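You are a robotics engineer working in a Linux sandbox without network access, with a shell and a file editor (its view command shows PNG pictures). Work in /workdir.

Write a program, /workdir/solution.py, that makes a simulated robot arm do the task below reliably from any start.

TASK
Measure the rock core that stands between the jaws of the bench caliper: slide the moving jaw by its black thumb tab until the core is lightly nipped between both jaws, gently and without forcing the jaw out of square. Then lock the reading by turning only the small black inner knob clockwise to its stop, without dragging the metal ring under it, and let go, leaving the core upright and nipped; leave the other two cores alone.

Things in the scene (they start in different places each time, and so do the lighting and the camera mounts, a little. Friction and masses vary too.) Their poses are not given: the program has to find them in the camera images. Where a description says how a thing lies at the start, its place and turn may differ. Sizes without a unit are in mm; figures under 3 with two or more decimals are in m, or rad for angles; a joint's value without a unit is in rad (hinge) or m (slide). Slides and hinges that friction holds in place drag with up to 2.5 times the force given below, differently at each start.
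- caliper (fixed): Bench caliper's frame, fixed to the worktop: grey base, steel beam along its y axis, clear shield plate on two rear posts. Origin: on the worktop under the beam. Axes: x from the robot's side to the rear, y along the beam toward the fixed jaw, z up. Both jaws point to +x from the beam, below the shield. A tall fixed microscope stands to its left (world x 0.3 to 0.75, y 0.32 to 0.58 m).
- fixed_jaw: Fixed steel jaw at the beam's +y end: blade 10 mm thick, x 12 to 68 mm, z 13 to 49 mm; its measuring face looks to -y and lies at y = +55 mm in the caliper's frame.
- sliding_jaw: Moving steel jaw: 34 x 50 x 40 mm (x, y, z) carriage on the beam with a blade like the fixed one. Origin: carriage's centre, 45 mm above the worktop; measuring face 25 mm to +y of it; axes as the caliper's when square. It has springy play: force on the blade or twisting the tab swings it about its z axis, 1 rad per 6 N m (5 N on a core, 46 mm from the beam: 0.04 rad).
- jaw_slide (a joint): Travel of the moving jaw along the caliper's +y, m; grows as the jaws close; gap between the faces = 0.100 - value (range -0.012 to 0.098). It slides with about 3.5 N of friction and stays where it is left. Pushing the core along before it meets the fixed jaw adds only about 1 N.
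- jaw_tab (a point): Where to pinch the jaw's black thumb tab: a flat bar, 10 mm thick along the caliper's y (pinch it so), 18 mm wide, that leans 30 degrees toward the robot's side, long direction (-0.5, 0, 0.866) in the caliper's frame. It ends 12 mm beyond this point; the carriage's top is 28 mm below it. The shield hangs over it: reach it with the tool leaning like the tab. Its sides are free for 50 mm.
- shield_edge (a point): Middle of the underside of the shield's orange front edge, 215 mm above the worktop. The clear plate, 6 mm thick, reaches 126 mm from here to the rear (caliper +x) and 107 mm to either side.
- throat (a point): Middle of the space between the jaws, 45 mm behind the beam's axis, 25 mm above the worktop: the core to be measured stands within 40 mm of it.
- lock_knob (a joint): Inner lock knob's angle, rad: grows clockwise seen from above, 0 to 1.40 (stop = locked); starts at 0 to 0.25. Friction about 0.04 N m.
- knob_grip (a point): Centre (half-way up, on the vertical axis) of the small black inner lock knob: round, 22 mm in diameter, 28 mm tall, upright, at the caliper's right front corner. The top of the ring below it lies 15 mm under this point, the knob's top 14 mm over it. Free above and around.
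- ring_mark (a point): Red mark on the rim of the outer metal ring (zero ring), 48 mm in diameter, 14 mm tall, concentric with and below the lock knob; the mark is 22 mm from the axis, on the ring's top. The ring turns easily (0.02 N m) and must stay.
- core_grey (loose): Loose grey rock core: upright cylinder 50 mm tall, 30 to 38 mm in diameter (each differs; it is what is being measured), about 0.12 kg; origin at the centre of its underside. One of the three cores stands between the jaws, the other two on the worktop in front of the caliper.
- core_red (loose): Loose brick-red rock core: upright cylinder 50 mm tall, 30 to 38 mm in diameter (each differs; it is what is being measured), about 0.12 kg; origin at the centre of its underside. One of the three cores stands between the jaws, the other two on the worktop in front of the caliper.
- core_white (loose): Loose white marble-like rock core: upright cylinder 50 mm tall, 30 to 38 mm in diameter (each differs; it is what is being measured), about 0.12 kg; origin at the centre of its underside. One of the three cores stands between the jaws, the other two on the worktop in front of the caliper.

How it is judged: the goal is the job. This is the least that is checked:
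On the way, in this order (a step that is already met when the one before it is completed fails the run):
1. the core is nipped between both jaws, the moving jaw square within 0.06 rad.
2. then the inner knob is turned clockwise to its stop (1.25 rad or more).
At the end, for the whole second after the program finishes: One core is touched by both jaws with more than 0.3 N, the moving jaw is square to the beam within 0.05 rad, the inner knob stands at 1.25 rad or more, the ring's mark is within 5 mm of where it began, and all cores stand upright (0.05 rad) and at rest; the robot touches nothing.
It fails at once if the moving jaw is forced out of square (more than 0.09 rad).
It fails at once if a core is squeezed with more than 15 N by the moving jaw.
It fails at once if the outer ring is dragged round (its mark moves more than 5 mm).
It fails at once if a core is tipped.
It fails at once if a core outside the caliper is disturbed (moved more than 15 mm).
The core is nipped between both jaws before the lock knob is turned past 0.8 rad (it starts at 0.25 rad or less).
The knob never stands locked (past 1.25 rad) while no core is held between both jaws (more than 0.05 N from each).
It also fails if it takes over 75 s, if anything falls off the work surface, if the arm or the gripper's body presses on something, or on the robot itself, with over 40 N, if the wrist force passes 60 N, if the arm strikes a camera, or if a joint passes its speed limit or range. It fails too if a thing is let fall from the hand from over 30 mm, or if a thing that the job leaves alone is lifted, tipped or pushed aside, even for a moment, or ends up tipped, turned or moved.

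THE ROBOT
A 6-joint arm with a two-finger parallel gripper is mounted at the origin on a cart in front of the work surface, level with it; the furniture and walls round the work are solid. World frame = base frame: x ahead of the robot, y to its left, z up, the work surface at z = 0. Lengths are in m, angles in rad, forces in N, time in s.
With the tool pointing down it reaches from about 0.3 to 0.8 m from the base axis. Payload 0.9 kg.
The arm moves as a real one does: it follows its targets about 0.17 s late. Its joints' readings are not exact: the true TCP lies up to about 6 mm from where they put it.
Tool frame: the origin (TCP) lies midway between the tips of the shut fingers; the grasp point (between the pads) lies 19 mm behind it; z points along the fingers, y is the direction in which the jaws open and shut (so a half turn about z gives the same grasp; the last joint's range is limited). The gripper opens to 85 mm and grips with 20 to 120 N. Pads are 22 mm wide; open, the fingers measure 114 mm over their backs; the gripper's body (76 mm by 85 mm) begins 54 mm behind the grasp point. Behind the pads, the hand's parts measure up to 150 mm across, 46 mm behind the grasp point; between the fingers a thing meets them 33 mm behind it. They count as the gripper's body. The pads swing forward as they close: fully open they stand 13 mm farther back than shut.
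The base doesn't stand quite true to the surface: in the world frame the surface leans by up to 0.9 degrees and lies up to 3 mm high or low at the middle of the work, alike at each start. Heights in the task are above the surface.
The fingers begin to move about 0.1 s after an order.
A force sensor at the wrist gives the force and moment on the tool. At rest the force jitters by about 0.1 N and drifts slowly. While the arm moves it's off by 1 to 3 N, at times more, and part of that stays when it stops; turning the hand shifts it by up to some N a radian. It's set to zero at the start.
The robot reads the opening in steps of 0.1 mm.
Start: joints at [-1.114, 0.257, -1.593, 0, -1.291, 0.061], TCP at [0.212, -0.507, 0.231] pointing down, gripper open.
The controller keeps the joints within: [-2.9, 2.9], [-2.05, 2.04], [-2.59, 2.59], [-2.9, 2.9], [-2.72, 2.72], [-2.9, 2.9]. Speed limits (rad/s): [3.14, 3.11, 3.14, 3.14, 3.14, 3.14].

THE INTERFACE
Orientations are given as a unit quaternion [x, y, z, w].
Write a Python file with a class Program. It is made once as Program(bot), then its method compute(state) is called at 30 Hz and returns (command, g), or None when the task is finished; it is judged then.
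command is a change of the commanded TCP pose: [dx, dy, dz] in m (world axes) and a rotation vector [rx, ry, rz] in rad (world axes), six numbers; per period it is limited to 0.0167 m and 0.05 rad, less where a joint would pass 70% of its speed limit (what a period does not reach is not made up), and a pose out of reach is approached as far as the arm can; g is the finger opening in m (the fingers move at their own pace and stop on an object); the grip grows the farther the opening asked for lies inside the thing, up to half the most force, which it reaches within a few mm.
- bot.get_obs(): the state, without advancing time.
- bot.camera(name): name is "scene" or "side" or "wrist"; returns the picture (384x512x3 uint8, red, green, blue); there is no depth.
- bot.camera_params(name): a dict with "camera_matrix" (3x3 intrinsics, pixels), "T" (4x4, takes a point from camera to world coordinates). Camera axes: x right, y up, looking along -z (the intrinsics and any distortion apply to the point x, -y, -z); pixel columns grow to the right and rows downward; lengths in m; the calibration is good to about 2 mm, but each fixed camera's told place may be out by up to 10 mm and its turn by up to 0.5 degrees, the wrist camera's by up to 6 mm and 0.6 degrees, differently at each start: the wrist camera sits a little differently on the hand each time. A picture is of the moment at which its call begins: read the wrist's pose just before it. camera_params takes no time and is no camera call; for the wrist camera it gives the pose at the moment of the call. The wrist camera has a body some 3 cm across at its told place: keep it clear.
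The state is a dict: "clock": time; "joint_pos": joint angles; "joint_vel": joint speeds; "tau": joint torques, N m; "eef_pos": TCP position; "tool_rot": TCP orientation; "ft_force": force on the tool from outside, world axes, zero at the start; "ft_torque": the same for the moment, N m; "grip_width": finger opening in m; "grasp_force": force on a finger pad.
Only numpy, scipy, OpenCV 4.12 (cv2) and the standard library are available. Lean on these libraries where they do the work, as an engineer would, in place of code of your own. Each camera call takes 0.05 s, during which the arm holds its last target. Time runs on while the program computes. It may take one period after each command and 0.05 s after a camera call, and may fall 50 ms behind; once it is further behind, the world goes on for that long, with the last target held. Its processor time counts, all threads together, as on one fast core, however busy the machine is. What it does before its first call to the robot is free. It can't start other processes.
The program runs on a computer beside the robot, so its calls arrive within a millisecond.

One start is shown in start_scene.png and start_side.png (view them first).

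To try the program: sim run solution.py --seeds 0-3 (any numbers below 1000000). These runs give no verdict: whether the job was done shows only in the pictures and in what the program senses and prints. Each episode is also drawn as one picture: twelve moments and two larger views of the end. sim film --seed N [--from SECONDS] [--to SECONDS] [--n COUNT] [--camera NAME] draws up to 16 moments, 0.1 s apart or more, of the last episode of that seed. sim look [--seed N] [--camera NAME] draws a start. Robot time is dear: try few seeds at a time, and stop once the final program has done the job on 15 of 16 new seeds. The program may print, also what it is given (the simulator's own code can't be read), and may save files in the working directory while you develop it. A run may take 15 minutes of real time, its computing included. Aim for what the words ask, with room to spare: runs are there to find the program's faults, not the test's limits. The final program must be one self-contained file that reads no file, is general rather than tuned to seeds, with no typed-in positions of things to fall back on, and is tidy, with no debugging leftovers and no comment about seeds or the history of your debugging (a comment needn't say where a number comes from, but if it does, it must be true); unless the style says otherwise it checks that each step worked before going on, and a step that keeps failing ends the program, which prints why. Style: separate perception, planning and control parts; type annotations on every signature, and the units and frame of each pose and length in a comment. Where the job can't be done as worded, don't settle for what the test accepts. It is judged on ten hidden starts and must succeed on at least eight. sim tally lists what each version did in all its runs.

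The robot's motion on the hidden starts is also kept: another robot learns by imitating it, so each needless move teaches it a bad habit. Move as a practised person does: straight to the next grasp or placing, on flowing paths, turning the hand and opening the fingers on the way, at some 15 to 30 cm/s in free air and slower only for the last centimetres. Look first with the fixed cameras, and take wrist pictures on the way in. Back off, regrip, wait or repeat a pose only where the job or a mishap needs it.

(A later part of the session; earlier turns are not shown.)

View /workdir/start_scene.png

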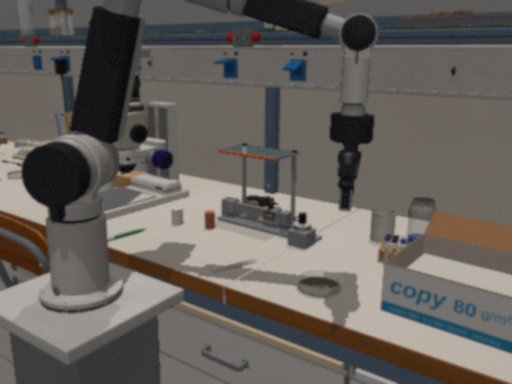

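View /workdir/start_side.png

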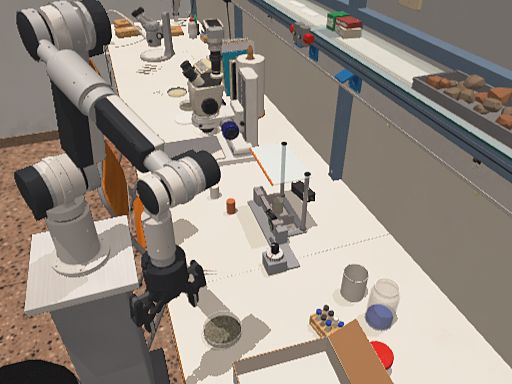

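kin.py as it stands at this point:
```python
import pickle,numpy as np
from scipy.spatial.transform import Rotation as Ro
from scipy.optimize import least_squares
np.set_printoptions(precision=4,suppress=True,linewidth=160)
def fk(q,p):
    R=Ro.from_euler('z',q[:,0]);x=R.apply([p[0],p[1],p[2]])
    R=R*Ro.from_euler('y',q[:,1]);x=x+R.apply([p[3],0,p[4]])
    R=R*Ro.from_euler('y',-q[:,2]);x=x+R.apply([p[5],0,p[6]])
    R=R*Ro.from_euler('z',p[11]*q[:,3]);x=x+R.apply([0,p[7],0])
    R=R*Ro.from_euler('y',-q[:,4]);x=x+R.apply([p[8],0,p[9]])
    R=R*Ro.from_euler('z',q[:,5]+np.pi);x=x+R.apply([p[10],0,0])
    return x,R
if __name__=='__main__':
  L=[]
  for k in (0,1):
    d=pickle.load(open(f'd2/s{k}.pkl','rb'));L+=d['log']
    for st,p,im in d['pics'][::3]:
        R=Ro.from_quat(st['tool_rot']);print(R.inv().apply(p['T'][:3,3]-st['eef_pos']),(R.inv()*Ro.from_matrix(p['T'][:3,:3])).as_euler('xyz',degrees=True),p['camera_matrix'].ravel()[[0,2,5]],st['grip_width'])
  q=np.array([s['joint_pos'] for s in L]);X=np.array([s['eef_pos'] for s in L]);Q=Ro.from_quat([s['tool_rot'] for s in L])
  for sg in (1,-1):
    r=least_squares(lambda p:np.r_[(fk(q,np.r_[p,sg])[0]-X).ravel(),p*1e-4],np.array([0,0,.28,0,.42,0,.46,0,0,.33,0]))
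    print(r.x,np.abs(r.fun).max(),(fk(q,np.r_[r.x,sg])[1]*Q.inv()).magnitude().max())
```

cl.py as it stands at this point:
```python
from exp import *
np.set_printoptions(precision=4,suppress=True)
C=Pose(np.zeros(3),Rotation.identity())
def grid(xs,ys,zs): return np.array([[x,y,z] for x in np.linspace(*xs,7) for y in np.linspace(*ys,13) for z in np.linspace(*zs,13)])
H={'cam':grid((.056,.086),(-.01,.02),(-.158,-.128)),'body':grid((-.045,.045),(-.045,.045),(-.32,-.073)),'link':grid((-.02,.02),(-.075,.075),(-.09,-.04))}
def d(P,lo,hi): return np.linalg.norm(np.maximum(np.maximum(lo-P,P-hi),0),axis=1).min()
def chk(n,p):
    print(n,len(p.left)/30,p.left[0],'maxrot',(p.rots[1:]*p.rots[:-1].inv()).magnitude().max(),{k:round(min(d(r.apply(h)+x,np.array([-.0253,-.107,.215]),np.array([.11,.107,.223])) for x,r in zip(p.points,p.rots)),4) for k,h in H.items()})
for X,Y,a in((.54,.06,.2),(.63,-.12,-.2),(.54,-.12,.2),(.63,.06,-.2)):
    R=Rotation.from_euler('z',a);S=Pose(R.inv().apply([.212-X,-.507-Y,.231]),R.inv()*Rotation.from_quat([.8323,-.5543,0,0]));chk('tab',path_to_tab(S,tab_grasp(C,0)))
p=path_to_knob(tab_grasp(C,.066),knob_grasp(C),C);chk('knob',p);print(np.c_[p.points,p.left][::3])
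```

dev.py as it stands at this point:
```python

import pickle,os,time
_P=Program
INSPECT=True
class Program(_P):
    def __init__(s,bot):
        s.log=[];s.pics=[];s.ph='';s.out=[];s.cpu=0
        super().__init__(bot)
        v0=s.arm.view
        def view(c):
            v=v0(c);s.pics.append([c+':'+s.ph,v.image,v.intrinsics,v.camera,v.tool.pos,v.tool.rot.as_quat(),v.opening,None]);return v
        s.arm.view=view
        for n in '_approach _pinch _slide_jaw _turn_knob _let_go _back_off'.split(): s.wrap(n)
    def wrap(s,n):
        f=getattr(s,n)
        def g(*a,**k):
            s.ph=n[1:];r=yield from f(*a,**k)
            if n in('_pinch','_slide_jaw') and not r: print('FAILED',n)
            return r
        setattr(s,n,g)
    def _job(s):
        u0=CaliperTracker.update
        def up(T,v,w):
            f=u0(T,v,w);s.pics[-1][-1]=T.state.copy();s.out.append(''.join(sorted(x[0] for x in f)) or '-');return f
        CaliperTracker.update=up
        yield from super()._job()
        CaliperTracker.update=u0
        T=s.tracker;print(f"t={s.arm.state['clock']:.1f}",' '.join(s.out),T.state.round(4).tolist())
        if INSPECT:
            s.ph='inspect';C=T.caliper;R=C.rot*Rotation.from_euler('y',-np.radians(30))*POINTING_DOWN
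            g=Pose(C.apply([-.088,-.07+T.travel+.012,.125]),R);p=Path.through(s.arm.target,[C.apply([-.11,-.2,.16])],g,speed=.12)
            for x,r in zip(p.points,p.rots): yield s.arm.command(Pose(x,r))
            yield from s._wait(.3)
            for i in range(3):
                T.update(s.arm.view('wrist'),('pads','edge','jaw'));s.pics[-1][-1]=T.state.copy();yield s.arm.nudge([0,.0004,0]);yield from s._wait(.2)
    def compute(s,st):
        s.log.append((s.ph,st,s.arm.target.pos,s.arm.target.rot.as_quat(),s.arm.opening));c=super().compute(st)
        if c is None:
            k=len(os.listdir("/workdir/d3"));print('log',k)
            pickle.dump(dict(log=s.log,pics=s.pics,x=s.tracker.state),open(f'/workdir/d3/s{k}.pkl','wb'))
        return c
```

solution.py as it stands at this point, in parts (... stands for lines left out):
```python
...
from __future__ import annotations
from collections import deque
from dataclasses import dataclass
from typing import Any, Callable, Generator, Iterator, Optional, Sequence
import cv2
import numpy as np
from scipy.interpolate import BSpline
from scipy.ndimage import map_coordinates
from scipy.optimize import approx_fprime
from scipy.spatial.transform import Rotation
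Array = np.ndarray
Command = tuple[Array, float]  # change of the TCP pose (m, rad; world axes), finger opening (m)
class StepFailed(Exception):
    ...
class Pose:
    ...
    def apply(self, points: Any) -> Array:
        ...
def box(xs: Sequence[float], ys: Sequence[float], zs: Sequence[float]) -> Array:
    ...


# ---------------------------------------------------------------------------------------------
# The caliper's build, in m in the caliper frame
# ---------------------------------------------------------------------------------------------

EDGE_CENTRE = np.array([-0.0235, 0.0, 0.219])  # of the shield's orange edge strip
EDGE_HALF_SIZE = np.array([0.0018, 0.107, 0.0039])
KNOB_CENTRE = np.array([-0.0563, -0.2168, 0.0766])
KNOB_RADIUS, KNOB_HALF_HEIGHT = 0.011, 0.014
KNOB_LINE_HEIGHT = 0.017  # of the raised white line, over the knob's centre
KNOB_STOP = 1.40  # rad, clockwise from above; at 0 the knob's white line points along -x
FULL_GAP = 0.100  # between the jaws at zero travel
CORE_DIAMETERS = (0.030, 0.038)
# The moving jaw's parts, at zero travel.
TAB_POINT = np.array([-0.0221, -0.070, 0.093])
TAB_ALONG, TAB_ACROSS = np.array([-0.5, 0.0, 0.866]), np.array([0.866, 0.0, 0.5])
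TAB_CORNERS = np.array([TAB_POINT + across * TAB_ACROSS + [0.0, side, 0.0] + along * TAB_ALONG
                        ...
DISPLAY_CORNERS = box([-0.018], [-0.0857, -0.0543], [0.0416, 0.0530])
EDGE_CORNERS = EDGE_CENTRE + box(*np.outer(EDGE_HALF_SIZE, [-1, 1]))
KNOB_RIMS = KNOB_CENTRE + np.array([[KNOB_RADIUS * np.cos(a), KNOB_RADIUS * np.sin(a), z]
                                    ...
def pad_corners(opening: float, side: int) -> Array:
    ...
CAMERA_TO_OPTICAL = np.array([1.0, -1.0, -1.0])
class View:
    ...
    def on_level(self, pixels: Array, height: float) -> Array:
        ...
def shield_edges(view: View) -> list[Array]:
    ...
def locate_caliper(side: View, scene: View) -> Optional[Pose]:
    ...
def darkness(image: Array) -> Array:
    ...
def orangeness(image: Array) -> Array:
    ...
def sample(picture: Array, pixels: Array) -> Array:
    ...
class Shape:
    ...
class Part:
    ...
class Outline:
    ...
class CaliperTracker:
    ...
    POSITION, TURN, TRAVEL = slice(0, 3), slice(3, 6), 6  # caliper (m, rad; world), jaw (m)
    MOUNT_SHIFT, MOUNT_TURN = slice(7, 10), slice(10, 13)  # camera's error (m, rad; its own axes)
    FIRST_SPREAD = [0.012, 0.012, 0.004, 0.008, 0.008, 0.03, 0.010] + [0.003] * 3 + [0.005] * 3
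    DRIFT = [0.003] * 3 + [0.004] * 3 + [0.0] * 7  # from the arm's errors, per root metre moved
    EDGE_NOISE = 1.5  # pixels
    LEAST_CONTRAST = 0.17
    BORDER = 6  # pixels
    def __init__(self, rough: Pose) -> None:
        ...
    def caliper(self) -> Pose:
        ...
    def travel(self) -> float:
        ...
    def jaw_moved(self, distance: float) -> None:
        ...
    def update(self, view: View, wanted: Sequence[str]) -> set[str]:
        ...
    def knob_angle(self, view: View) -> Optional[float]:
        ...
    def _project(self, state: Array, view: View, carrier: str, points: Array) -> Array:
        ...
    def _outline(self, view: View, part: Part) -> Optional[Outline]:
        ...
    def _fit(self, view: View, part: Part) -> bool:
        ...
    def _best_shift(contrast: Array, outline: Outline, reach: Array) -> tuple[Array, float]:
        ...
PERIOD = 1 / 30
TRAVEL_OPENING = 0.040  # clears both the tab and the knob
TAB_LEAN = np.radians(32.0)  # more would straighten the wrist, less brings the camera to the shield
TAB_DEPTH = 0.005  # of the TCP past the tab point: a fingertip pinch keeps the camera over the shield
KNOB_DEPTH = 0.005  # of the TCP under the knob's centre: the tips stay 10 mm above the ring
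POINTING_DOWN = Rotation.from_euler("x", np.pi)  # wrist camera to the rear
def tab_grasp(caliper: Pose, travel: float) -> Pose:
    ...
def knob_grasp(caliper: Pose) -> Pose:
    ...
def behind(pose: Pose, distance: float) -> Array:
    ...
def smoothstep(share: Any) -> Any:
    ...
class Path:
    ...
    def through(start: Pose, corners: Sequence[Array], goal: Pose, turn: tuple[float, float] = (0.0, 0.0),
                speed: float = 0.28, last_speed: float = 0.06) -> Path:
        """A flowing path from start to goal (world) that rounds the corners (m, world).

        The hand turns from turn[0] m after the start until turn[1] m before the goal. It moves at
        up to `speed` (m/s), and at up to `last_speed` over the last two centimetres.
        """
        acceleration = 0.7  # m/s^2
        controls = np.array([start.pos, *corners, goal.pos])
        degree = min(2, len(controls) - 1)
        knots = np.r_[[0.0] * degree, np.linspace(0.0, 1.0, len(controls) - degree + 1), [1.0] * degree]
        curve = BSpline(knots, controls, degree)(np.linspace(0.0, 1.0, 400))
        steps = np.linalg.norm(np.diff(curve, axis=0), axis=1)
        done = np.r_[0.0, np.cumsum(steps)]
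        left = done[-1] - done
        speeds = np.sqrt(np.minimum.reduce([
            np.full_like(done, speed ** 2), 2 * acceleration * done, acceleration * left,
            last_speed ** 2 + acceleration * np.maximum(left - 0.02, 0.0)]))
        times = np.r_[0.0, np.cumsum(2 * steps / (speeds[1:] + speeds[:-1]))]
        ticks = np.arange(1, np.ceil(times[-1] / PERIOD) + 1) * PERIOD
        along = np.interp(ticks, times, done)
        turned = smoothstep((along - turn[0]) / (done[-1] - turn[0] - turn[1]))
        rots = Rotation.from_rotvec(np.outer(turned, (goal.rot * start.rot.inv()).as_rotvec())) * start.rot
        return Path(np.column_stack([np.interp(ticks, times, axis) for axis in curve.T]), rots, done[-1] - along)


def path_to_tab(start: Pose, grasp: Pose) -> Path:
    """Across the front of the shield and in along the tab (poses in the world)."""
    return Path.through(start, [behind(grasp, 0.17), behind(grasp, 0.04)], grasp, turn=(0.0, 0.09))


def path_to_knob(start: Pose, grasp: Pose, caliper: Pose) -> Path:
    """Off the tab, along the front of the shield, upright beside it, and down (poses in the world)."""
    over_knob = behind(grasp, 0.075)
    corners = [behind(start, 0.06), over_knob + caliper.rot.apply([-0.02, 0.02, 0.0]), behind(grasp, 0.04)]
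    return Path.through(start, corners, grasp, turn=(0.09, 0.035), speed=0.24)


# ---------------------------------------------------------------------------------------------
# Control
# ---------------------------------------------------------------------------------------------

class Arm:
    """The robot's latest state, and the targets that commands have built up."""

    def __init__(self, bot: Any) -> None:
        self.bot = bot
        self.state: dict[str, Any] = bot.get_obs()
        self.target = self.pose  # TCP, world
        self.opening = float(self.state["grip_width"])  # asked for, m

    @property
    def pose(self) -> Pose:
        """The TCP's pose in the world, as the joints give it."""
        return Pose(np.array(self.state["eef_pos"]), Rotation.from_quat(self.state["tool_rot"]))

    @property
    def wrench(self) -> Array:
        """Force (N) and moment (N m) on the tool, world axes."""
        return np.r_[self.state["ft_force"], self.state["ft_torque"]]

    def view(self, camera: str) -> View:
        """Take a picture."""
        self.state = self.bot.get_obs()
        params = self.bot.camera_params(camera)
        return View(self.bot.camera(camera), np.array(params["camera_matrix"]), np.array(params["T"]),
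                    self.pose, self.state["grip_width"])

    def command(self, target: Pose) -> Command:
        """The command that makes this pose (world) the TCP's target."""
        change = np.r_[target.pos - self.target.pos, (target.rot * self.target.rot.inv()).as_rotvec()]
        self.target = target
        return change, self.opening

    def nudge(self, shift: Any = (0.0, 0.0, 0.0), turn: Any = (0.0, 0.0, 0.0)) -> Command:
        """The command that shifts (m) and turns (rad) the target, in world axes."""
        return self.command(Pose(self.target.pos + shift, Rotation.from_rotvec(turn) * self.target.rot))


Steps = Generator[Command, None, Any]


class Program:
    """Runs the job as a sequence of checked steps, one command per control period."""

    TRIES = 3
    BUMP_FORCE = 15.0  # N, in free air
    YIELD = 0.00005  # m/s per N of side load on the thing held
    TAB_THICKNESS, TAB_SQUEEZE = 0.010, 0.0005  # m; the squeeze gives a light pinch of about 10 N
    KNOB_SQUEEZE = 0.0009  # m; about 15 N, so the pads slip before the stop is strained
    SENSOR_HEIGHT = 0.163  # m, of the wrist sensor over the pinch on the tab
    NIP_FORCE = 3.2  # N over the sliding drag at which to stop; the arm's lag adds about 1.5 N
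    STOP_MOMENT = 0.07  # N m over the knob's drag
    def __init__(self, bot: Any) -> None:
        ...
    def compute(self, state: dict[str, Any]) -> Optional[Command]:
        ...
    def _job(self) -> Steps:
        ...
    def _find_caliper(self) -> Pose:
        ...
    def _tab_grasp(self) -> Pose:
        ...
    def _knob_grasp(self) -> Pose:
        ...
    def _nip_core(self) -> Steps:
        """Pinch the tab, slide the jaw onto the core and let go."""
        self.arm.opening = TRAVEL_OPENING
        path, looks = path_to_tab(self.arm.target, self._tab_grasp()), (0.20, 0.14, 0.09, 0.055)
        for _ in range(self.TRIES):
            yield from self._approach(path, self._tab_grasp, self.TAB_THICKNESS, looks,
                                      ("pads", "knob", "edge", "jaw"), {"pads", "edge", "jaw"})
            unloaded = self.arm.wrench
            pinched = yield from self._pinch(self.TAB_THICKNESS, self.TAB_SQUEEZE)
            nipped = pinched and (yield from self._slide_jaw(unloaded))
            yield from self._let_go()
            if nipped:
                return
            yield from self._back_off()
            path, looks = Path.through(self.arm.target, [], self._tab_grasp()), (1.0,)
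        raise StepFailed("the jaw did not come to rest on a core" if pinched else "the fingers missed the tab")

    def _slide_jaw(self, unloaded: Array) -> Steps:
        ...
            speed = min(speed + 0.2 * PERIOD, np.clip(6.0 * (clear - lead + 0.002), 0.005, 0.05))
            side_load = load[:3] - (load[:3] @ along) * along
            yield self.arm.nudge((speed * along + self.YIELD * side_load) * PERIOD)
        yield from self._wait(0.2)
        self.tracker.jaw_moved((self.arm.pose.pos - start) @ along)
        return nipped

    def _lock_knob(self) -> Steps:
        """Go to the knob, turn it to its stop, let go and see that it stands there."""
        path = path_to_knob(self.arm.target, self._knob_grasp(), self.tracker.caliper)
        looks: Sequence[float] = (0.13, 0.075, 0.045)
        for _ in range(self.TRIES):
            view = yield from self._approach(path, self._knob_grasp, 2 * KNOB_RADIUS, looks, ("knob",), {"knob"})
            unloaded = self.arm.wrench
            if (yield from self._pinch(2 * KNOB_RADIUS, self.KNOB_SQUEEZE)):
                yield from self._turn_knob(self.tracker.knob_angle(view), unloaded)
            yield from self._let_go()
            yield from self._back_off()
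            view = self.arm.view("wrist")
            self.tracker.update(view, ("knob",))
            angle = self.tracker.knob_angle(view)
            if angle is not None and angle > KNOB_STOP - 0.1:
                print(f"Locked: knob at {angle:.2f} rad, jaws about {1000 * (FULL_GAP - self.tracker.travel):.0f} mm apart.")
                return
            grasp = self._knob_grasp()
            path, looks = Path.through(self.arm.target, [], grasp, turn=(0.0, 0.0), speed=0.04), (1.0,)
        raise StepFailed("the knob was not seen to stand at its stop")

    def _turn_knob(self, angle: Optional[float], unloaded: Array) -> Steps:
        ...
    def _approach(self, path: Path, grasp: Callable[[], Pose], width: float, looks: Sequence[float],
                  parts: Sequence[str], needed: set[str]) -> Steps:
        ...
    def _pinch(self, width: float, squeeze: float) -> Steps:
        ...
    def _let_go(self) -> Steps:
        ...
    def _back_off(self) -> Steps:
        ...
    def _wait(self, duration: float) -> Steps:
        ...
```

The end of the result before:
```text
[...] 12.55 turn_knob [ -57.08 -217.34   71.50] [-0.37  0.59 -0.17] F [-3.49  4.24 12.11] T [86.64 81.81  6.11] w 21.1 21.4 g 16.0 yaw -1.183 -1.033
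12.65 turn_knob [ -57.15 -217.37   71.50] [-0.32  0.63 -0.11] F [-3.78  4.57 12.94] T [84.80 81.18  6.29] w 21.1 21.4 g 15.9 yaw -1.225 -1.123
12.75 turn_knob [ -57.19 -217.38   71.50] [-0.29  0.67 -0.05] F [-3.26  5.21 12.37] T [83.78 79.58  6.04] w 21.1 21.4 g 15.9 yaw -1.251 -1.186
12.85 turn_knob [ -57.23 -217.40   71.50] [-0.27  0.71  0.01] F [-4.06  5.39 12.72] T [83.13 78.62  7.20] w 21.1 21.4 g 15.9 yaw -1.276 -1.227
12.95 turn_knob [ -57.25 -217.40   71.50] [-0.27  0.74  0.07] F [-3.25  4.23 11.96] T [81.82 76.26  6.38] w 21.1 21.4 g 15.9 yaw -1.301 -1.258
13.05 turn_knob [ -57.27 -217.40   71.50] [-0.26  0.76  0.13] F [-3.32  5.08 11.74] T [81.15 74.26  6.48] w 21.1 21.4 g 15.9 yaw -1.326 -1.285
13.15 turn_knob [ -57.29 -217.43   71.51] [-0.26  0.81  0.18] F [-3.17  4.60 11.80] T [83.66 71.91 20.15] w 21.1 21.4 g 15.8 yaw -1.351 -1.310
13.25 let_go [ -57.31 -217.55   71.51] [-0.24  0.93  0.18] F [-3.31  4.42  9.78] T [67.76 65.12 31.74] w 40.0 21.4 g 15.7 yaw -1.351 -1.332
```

```bash
cd /workdir; cat > sw.py <<'E'
import pickle,sys
from solution import *
from scipy.ndimage import gaussian_filter1d
def rect(p,z,xs,ys):
    v=View(p[1],p[2],p[3],Pose(p[4],Rotation.from_quat(p[5])),p[6]);T=CaliperTracker(v.tool)
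    X,Y=np.meshgrid(xs,ys,indexing='ij');uv=T._project(p[7],v,'caliper',np.c_[X.ravel(),Y.ravel(),np.full(X.size,z)]).reshape(*X.shape,2).astype(np.float32)
    return cv2.remap(p[1].astype(np.float32),uv[...,0],uv[...,1],cv2.INTER_CUBIC)
out=[]
for k in sys.argv[1:]:
    d=pickle.load(open(f'd3/s{k}.pkl','rb'));P=[p for p in d['pics'] if 'inspect' in p[0]]
    xs=np.arange(.075,-.03,-.0002);ys=np.arange(.075,-.04,-.0002)
    im=np.mean([rect(p,.049,xs,ys) for p in P],0);g=np.log(im+10);tr=d['x'][6]
    dg=np.linalg.norm(gaussian_filter1d(gaussian_filter1d(g,2,axis=1,order=1),4,axis=0),axis=2);r=[]
    rows=np.where((xs>.028)&(xs<.064))[0]
    for y0 in(.065,.055,-.045+tr,-.055+tr):
        best=max((map_coordinates(dg,[rows,(.075-(y0+dy+a*(xs[rows]-.046)))/.0002],order=1).mean(),a,dy) for a in np.arange(-.09,.09,.002) for dy in np.arange(-.004,.0021,.0001))
        r.append(f'{best[1]:+.3f}@{(y0+best[2])*1e3:.1f}({best[0]*100:.1f})')
    print(k,'tab y',round((tr-.07)*1e3,1),r)
    lo,hi=np.percentile(im,[1,85]);out.append((np.clip((im-lo)/(hi-lo)*.8,0,1)*255).astype(np.uint8)[...,::-1])
while len(out)>3 and len(out)%3: out.append(out[0]*0)
cv2.imwrite('a.png',np.vstack([np.hstack(out[i:i+3]) for i in range(0,len(out),3)]))
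E
python3 sw.py 1
```

View /workdir/a.png

```text
1 tab y -0.4 ['+0.000@66.4(10.3)', '-0.006@56.3(12.4)', '-0.036@23.2(10.0)', '-0.002@12.0(12.4)']
```

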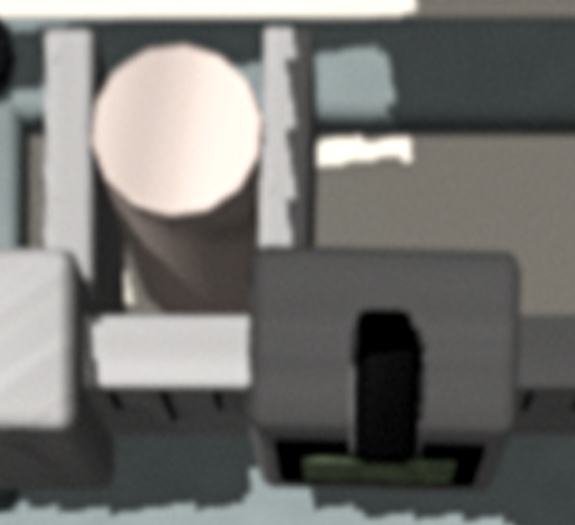

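```bash
cd /workdir; sed -i 's/0.0018, 0.107, 0.0039/0.0018, 0.108, 0.0039/; s/-0.0563, -0.2168, 0.0766/-0.0563, -0.2178, 0.0766/' p1.py; sed -i 's/YIELD = 0.00005/YIELD = 0.0001/' p3.py; cat p1.py p2.py p3.py > solution.py
cat > k3.py <<'E'
from kin import fk,np,Ro,pickle
from solution import *
import itertools
p=np.array([0,.0126,.2706,0,.4097,0,.4628,-.0459,0,.3079,0,1])
def track(P,q):
    Q=[q]
    for x,R in zip(P.points,P.rots):
        for i in range(2):
            a,b=fk(q+np.vstack([np.zeros(6),np.eye(6)*1e-5]),p);e=np.c_[a-x,(b*R.inv()).as_rotvec()];q=q-np.linalg.solve((e[1:]-e[0]).T/1e-5,e[0])
        Q.append(q)
    Q=np.array(Q);v=abs(np.diff(Q,axis=0))*30/3.14;i,j=np.unravel_index(v.argmax(),v.shape)
    return q,f'{v.max():.2f} q{j+1} left {P.left[i]:.3f} rot {(P.rots[1:]*P.rots[:-1].inv()).magnitude().max():.3f} T{len(Q)/30:.1f}'
for X,Y,a in itertools.product((.52,.64),(-.13,0,.08),(-.25,0,.25)):
    C=Pose(np.array([X,Y,0]),Ro.from_euler('z',a));S=Pose(np.array([.2119,-.5072,.2307]),Ro.from_quat([.8323,-.5543,0,0]))
    q,s1=track(path_to_tab(S,tab_grasp(C,0)),np.array([-1.114,.257,-1.593,0,-1.291,.061]))
    q,s2=track(Path.through(tab_grasp(C,0),[],tab_grasp(C,.066),speed=.05),q);q5=q[4]
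    q,s3=track(path_to_knob(tab_grasp(C,.066),knob_grasp(C),C),q);print(X,Y,a,'|',s1,'|',s2[:8],round(q5,2),'|',s3)
d=pickle.load(open('d3/s1.pkl','rb'))
for ph,st,*_ in d['log'][:330:2]:
    if ph=='approach':print(round(st['clock'],2),st['joint_vel'].round(2))
E
python3 k3.py
```

```text
0.52 -0.13 -0.25 | 0.26 q5 left 0.113 rot 0.035 T2.7 | 0.15 q6  -0.2 | 0.49 q6 left 0.217 rot 0.037 T2.0
0.52 -0.13 0 | 0.35 q6 left 0.261 rot 0.043 T2.6 | 0.08 q6  -0.33 | 0.37 q4 left 0.153 rot 0.037 T2.0
0.52 -0.13 0.25 | 0.49 q6 left 0.269 rot 0.051 T2.6 | 0.03 q1  -0.52 | 0.44 q4 left 0.145 rot 0.037 T2.0
0.52 0 -0.25 | 0.35 q6 left 0.132 rot 0.028 T3.1 | 0.11 q6  -0.28 | 0.73 q6 left 0.185 rot 0.037 T2.0
0.52 0 0 | 0.25 q5 left 0.110 rot 0.034 T3.0 | 0.16 q6  -0.2 | 0.50 q6 left 0.217 rot 0.037 T2.0
0.52 0 0.25 | 0.31 q6 left 0.327 rot 0.041 T3.0 | 0.08 q6  -0.33 | 0.38 q4 left 0.145 rot 0.037 T2.0
0.52 0.08 -0.25 | 0.34 q6 left 0.167 rot 0.025 T3.3 | 0.05 q6  -0.39 | 0.81 q6 left 0.169 rot 0.037 T2.0
0.52 0.08 0 | 0.28 q6 left 0.134 rot 0.030 T3.3 | 0.15 q6  -0.23 | 0.62 q6 left 0.193 rot 0.037 T2.0
0.52 0.08 0.25 | 0.23 q1 left 0.163 rot 0.036 T3.3 | 0.13 q6  -0.24 | 0.40 q6 left 0.217 rot 0.037 T2.0
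0.64 -0.13 -0.25 | 0.20 q2 left 0.105 rot 0.030 T2.9 | 0.09 q6  -0.26 | 0.48 q5 left 0.129 rot 0.037 T2.0
0.64 -0.13 0 | 0.26 q6 left 0.285 rot 0.036 T2.9 | 0.06 q6  -0.35 | 0.44 q5 left 0.121 rot 0.037 T2.0
0.64 -0.13 0.25 | 0.38 q6 left 0.298 rot 0.043 T2.9 | 0.03 q3  -0.51 | 0.41 q3 left 0.097 rot 0.037 T2.0
0.64 0 -0.25 | 0.24 q6 left 0.136 rot 0.025 T3.3 | 0.08 q6  -0.31 | 0.63 q6 left 0.185 rot 0.037 T2.0
0.64 0 0 | 0.20 q2 left 0.101 rot 0.031 T3.3 | 0.10 q6  -0.26 | 0.47 q5 left 0.129 rot 0.037 T2.0
0.64 0 0.25 | 0.25 q6 left 0.331 rot 0.036 T3.3 | 0.06 q6  -0.37 | 0.42 q5 left 0.121 rot 0.037 T2.0
0.64 0.08 -0.25 | 0.24 q1 left 0.360 rot 0.023 T3.5 | 0.04 q6  -0.39 | 0.71 q6 left 0.169 rot 0.037 T2.0
0.64 0.08 0 | 0.21 q2 left 0.108 rot 0.028 T3.5 | 0.10 q6  -0.27 | 0.48 q5 left 0.129 rot 0.037 T2.0
0.64 0.08 0.25 | 0.19 q2 left 0.105 rot 0.033 T3.5 | 0.08 q6  -0.3 | 0.45 q5 left 0.121 rot 0.037 T2.0
0.17 [-0. -0.  0.  0. -0.  0.]
0.23 [ 0.   -0.   -0.01  0.    0.    0.03]
0.3 [ 0.04 -0.05 -0.08 -0.   -0.    0.05]
0.37 [ 0.11 -0.13 -0.17 -0.    0.04  0.09]
0.43 [ 0.17 -0.21 -0.26 -0.    0.07  0.12]
0.5 [ 0.24 -0.3  -0.35 -0.    0.1   0.14]
0.57 [ 0.3  -0.38 -0.44  0.03  0.14  0.14]
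0.63 [ 0.36 -0.45 -0.52  0.05  0.19  0.11]
0.7 [ 0.4  -0.5  -0.56  0.06  0.22  0.07]
0.77 [ 0.43 -0.54 -0.58  0.07  0.26  0.03]
0.83 [ 0.45 -0.55 -0.59  0.08  0.28 -0.  ]
0.9 [ 0.46 -0.56 -0.59  0.08  0.3  -0.06]
0.97 [ 0.48 -0.57 -0.58  0.09  0.32 -0.09]
1.03 [ 0.5  -0.57 -0.58  0.09  0.34 -0.12]
1.1 [ 0.52 -0.57 -0.57  0.09  0.36 -0.14]
1.17 [ 0.55 -0.57 -0.55  0.08  0.37 -0.15]
1.23 [ 0.57 -0.56 -0.54  0.07  0.38 -0.15]
1.3 [ 0.6  -0.54 -0.52  0.06  0.39 -0.14]
1.37 [ 0.63 -0.52 -0.5   0.04  0.4  -0.12]
1.43 [ 0.66 -0.5  -0.48  0.02  0.41 -0.09]
1.5 [ 0.69 -0.46 -0.45 -0.    0.42 -0.06]
1.57 [ 0.72 -0.43 -0.43  0.    0.43 -0.01]
1.63 [ 0.75 -0.38 -0.4  -0.08  0.44  0.02]
1.7 [ 0.78 -0.33 -0.37 -0.14  0.45  0.12]
1.77 [ 0.81 -0.27 -0.34 -0.2   0.46  0.2 ]
1.83 [ 0.83 -0.2  -0.31 -0.26  0.47  0.29]
1.9 [ 0.85 -0.13 -0.28 -0.33  0.48  0.38]
2.02 [ 0.64 -0.01 -0.17 -0.28  0.36  0.35]
2.08 [ 0.62  0.04 -0.14 -0.34  0.45  0.42]
2.15 [ 0.69  0.18 -0.12 -0.43  0.51  0.53]
2.27 [ 0.62  0.33 -0.07 -0.44  0.45  0.55]
2.33 [ 0.5   0.32 -0.04 -0.5   0.42  0.64]
2.4 [ 0.45  0.45 -0.02 -0.58  0.54  0.68]
2.52 [ 0.14  0.5  -0.01 -0.35  0.46  0.37]
2.58 [ 0.01  0.51  0.   -0.33  0.54  0.31]
2.65 [-0.01  0.57 -0.   -0.34  0.57  0.31]
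2.77 [-0.06  0.45 -0.   -0.26  0.38  0.23]
2.83 [-0.07  0.4   0.01 -0.28  0.39  0.24]
2.9 [-0.07  0.4   0.03 -0.31  0.38  0.26]
2.97 [-0.07  0.39  0.04 -0.33  0.35  0.28]
3.03 [-0.06  0.34  0.03 -0.32  0.3   0.28]
3.1 [-0.05  0.28  0.03 -0.3   0.24  0.26]
3.17 [-0.06  0.24  0.04 -0.3   0.21  0.26]
3.23 [-0.06  0.23  0.04 -0.3   0.19  0.26]
3.3 [-0.05  0.21  0.03 -0.31  0.18  0.28]
3.37 [-0.05  0.19  0.02 -0.31  0.16  0.28]
3.43 [-0.04  0.16  0.02 -0.27  0.12  0.23]
3.5 [-0.03  0.11  0.02 -0.18  0.08  0.15]
8.83 [ 0.03 -0.    0.   -0.   -0.    0.  ]
8.9 [ 0.04  0.    0.    0.04  0.   -0.11]
8.97 [ 0.06 -0.07 -0.    0.32 -0.09 -0.27]
9.03 [ 0.07 -0.22  0.    0.52 -0.17 -0.48]
9.1 [ 0.05 -0.37 -0.05  0.74 -0.24 -0.71]
9.17 [-0.   -0.5  -0.1   0.92 -0.29 -0.95]
9.23 [-0.11 -0.58 -0.13  1.03 -0.27 -1.15]
9.3 [-0.28 -0.57 -0.13  1.06 -0.22 -1.28]
9.37 [-0.42 -0.5  -0.11  1.07 -0.17 -1.38]
9.43 [-0.52 -0.39 -0.03  1.22 -0.22 -1.59]
9.5 [-0.62 -0.24  0.08  1.41 -0.44 -1.8 ]
9.57 [-0.69 -0.05  0.34  1.42 -0.69 -1.84]
9.63 [-0.73  0.09  0.55  1.24 -0.92 -1.7 ]
9.75 [-0.63  0.35  0.63  0.68 -0.93 -1.07]
9.82 [-0.5   0.37  0.57  0.45 -0.92 -0.83]
9.88 [-0.51  0.49  0.7   0.29 -1.06 -0.71]
9.95 [-0.53  0.62  0.78  0.15 -1.07 -0.61]
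10.07 [-0.37  0.53  0.54  0.03 -0.67 -0.36]
10.13 [-0.31  0.49  0.49 -0.   -0.56 -0.29]
10.2 [-0.25  0.54  0.46 -0.   -0.37 -0.21]
10.32 [-0.11  0.4   0.22 -0.03 -0.1  -0.09]
10.38 [-0.06  0.3   0.12 -0.02 -0.   -0.06]
10.45 [-0.05  0.24  0.05 -0.02  0.1  -0.04]
10.52 [-0.04  0.2   0.   -0.01  0.17 -0.03]
10.58 [-0.03  0.16 -0.   -0.01  0.15 -0.02]
10.65 [-0.02  0.13  0.   -0.01  0.14 -0.01]
10.72 [-0.02  0.11 -0.   -0.    0.14 -0.01]
10.78 [-0.01  0.11 -0.02 -0.    0.14 -0.01]
10.85 [-0.01  0.1  -0.04 -0.    0.12 -0.  ]
10.92 [-0.    0.08 -0.04 -0.    0.1  -0.  ]
10.98 [-0.    0.05 -0.03 -0.    0.06  0.  ]
```

```bash
cd /workdir; python3 - <<'E'
s=open('p2.py').read()
s=s.replace('''        acceleration = 0.7  # m/s^2
''','''        acceleration, turn_rate = 0.7, 1.2  # m/s^2, rad/s
''')
s=s.replace('''        speeds = np.sqrt(np.minimum.reduce([
            np.full_like(done, speed ** 2), 2 * acceleration * done, acceleration * left,
''','''        whole_turn = (goal.rot * start.rot.inv()).as_rotvec()
        turned = smoothstep((done - turn[0]) / (done[-1] - turn[0] - turn[1]))
        cruise = turn_rate / np.maximum(np.linalg.norm(whole_turn) * np.gradient(turned, done), turn_rate / speed)
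        speeds = np.sqrt(np.minimum.reduce([
            cruise ** 2, 2 * acceleration * done, acceleration * left,
''')
a=s.index('        along = np.interp(ticks');b=s.index('def path_to_tab')
s=s[:a]+'''        points = np.column_stack([np.interp(ticks, times, axis) for axis in curve.T])
        rots = Rotation.from_rotvec(np.outer(np.interp(ticks, times, turned), whole_turn)) * start.rot
        return Path(points, rots, np.interp(ticks, times, left))


'''+s[b:]
s=s.replace('turn=(0.09, 0.035), speed=0.24)','turn=(0.08, 0.035), speed=0.18)  # the wrist is nearly straight')
open('p2.py','w').write(s)
s=open('p3.py').read()
a=s.index('            pinched = yield');b=s.index('    def _lock_knob')
s=s[:a]+'''            if (yield from self._pinch(self.TAB_THICKNESS, self.TAB_SQUEEZE)):
                yield from self._slide_jaw(unloaded)
                yield from self._let_go()
                return
            yield from self._let_go()
            yield from self._back_off()
            path, looks = Path.through(self.arm.target, [], self._tab_grasp()), (np.inf,)
        raise StepFailed("the fingers keep missing the tab")

    def _slide_jaw(self, unloaded: Array) -> Steps:
        """Slide the pinched jaw until the core pushes back, and check that it goes on doing so.

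        `unloaded` is the wrench (N, N m; world axes) before the pinch.
        """
        rear, along, _ = self.tracker.caliper.rot.as_matrix().T
        start, first_gap = self.arm.pose.pos, FULL_GAP - self.tracker.travel

        def push() -> float:
            """Force (N) on the tab along the beam, from the wrist moment: the force reading is noisier."""
            return -(self.arm.wrench - unloaded)[3:] @ rear / self.SENSOR_HEIGHT

        def gap(tcp: Pose) -> float:
            """Gap (m) between the jaws with the TCP at this pose (world)."""
            return first_gap - (tcp.pos - start) @ along

        drags = deque([self.MOST_DRAG], maxlen=15)  # N
        free_gap = CORE_DIAMETERS[1] + 0.002  # down to here no core can be nipped
        speed = 0.0
        while gap(self.arm.pose) > free_gap or push() < np.median(drags) + self.NIP_FORCE:
            if push() > self.MOST_DRAG + 2 * self.NIP_FORCE:
                raise StepFailed("the jaw jams before it reaches the core")
            if gap(self.arm.pose) < CORE_DIAMETERS[0] - 0.006:
                raise StepFailed("no core was felt between the jaws")
            if gap(self.arm.pose) > free_gap:
                drags.append(push())
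            speed = min(speed + 0.2 * PERIOD, np.clip(6.0 * (gap(self.arm.target) - free_gap + 0.002), 0.005, 0.05))
            force = (self.arm.wrench - unloaded)[:3]
            yield self.arm.nudge((speed * along + self.YIELD * (force - force @ along * along)) * PERIOD)
        yield from self._wait(0.2)
        if push() < np.median(drags) + 0.75 * self.NIP_FORCE:
            raise StepFailed("the core gave way instead of being nipped")
        self.tracker.jaw_moved(first_gap - gap(self.arm.pose))

'''+s[b:]
s=s.replace('''            grasp = self._knob_grasp()
            path, looks = Path.through(self.arm.target, [], grasp, turn=(0.0, 0.0), speed=0.04), (1.0,)''','''            path, looks = Path.through(self.arm.target, [], self._knob_grasp(), turn=(0.0, 0.02)), (np.inf,)''')
s=s.replace("    NIP_FORCE =","    MOST_DRAG = 10.0  # N, of the jaw and the core together\n    NIP_FORCE =")
s=s.replace('''f"Locked: knob at {angle:.2f} rad, jaws about {1000 * (FULL_GAP - self.tracker.travel):.0f} mm apart."''','''f"Core nipped and knob locked at {angle:.2f} rad."''')
open('p3.py','w').write(s)
s=open('dev.py').read().replace("n in('_pinch','_slide_jaw')","n=='_pinch'");open('dev.py','w').write(s)
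E
cat p1.py p2.py p3.py > solution.py; cat solution.py dev.py > exp.py; python3 cl.py | head -5;  python3 k3.py | head -18 | awk 'NR%3==1'; sim run exp.py --seeds 4-9 | grep -v drawn; python3 sw.py 2 3 4 5 6 7
```

View /workdir/a.png

```text
tab 3.2 0.6673688918294833 maxrot 0.035467650660752914 {'cam': np.float64(0.0111), 'body': np.float64(0.017), 'link': np.float64(0.0419)}
tab 2.9 0.5856682871674638 maxrot 0.03133037870375313 {'cam': np.float64(0.0111), 'body': np.float64(0.0169), 'link': np.float64(0.0419)}
tab 2.7666666666666666 0.5205851957143562 maxrot 0.04000559489878123 {'cam': np.float64(0.0111), 'body': np.float64(0.0169), 'link': np.float64(0.0419)}
tab 3.4 0.7259022150747362 maxrot 0.02442685555086261 {'cam': np.float64(0.0111), 'body': np.float64(0.0169), 'link': np.float64(0.0419)}
knob 2.2666666666666666 0.3034568816883774 maxrot 0.02655795155773267 {'cam': np.float64(0.0117), 'body': np.float64(0.0169), 'link': np.float64(0.0326)}
0.52 -0.13 -0.25 | 0.26 q5 left 0.113 rot 0.035 T2.7 | 0.15 q6  -0.2 | 0.36 q6 left 0.225 rot 0.027 T2.3
0.52 0 -0.25 | 0.35 q6 left 0.132 rot 0.028 T3.1 | 0.11 q6  -0.28 | 0.55 q6 left 0.189 rot 0.027 T2.3
0.52 0.08 -0.25 | 0.34 q6 left 0.167 rot 0.025 T3.3 | 0.05 q6  -0.39 | 0.59 q6 left 0.177 rot 0.027 T2.3
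0.64 -0.13 -0.25 | 0.20 q2 left 0.105 rot 0.030 T2.9 | 0.09 q6  -0.26 | 0.34 q5 left 0.135 rot 0.027 T2.3
0.64 0 -0.25 | 0.24 q6 left 0.136 rot 0.025 T3.3 | 0.08 q6  -0.31 | 0.47 q6 left 0.189 rot 0.027 T2.3
0.64 0.08 -0.25 | 0.24 q1 left 0.360 rot 0.023 T3.5 | 0.04 q6  -0.39 | 0.52 q6 left 0.177 rot 0.027 T2.3
seed 4: ran (16.85 s)
  peaks (forces smoothed over 0.04 s; joint_speed as a share of its limit): {'wrist_N': 28.62, 'joint_speed': 0.36}
  printed:
    Core nipped and knob locked at 1.40 rad.
    t=11.9 jkp ejkp ejkp ejkp k k k k [0.6379, -0.0976, -0.0011, -0.0009, -0.0035, -0.1454, 0.0641, 0.0003, -0.0017, 0.0044, 0.0002, 0.0033, -0.0043]
    log 3
seed 5: ran (20.02 s)
  peaks (forces smoothed over 0.04 s; joint_speed as a share of its limit): {'wrist_N': 15.82, 'joint_speed': 0.44}
  printed:
    Core nipped and knob locked at 1.41 rad.
    t=15.1 jkp ejkp ejkp ejkp k k k k [0.5498, 0.0627, -0.0035, -0.0012, -0.004, -0.0717, 0.0734, -0.0015, -0.0041, 0.0007, -0.001, 0.0025, 0.0007]
    log 5
seed 6: ran (17.88 s)
  peaks (forces smoothed over 0.04 s; joint_speed as a share of its limit): {'wrist_N': 27.75, 'joint_speed': 0.36}
  printed:
    Core nipped and knob locked at 1.41 rad.
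    t=12.9 ejkp ejkp ejkp ejkp k k k k [0.6189, -0.1128, -0.0019, -0.0027, -0.003, -0.0313, 0.068, -0.002, 0.0015, -0.0042, 0.0024, 0.001, -0.0039]
    log 2
seed 7: ran (19.22 s)
  peaks (forces smoothed over 0.04 s; joint_speed as a share of its limit): {'wrist_N': 14.45, 'joint_speed': 0.48}
  printed:
    Core nipped and knob locked at 1.40 rad.
    t=14.3 jkp ejkp ejkp ejkp k k k k [0.5452, 0.1111, -0.0028, -0.0007, -0.0022, -0.0865, 0.0687, 0.0021, 0.001, -0.0012, 0.0013, 0.0049, -0.0016]
    log 4
seed 8: ran (17.68 s)
  peaks (forces smoothed over 0.04 s; joint_speed as a share of its limit): {'wrist_N': 29.12, 'joint_speed': 0.36}
  printed:
    Core nipped and knob locked at 1.41 rad.
    t=12.8 jp ejp ejp ejkp k k k k [0.561, 0.0614, -0.0022, 0.0004, -0.0053, 0.1347, 0.0677, 0.0024, 0.0021, -0.0011, 0.0015, 0.0055, 0.0037]
    log 7
seed 9: ran (17.52 s)
  peaks (forces smoothed over 0.04 s; joint_speed as a share of its limit): {'wrist_N': 27.97, 'joint_speed': 0.36}
  printed:
    Core nipped and knob locked at 1.41 rad.
    t=12.6 jkp ejkp ejkp ejkp k k k k [0.5833, -0.0542, -0.0013, -0.0044, -0.0066, 0.1293, 0.0651, -0.0022, 0.001, -0.0003, 0.0002, 0.0032, -0.0017]
    log 6
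6 run
2 tab y -3.0 ['-0.056@67.0(10.9)', '-0.054@53.6(9.4)', '+0.002@21.0(6.9)', '-0.012@10.1(13.0)']
3 tab y -6.4 ['+0.000@66.8(8.0)', '+0.008@54.5(7.0)', '-0.064@16.4(6.3)', '-0.020@5.8(8.5)']
4 tab y -1.1 ['-0.032@67.0(6.8)', '-0.080@54.1(4.6)', '-0.036@22.0(4.5)', '-0.008@10.3(7.7)']
5 tab y 2.7 ['-0.012@65.2(7.1)', '+0.006@55.5(10.9)', '-0.052@25.8(11.4)', '+0.040@15.5(10.5)']
6 tab y -6.6 ['-0.036@67.0(9.2)', '+0.000@54.8(8.0)', '-0.048@16.9(7.5)', '+0.036@6.9(11.3)']
7 tab y -2.3 ['-0.090@65.4(9.3)', '+0.000@54.0(7.2)', '-0.008@20.7(5.4)', '+0.054@10.0(9.4)']
```

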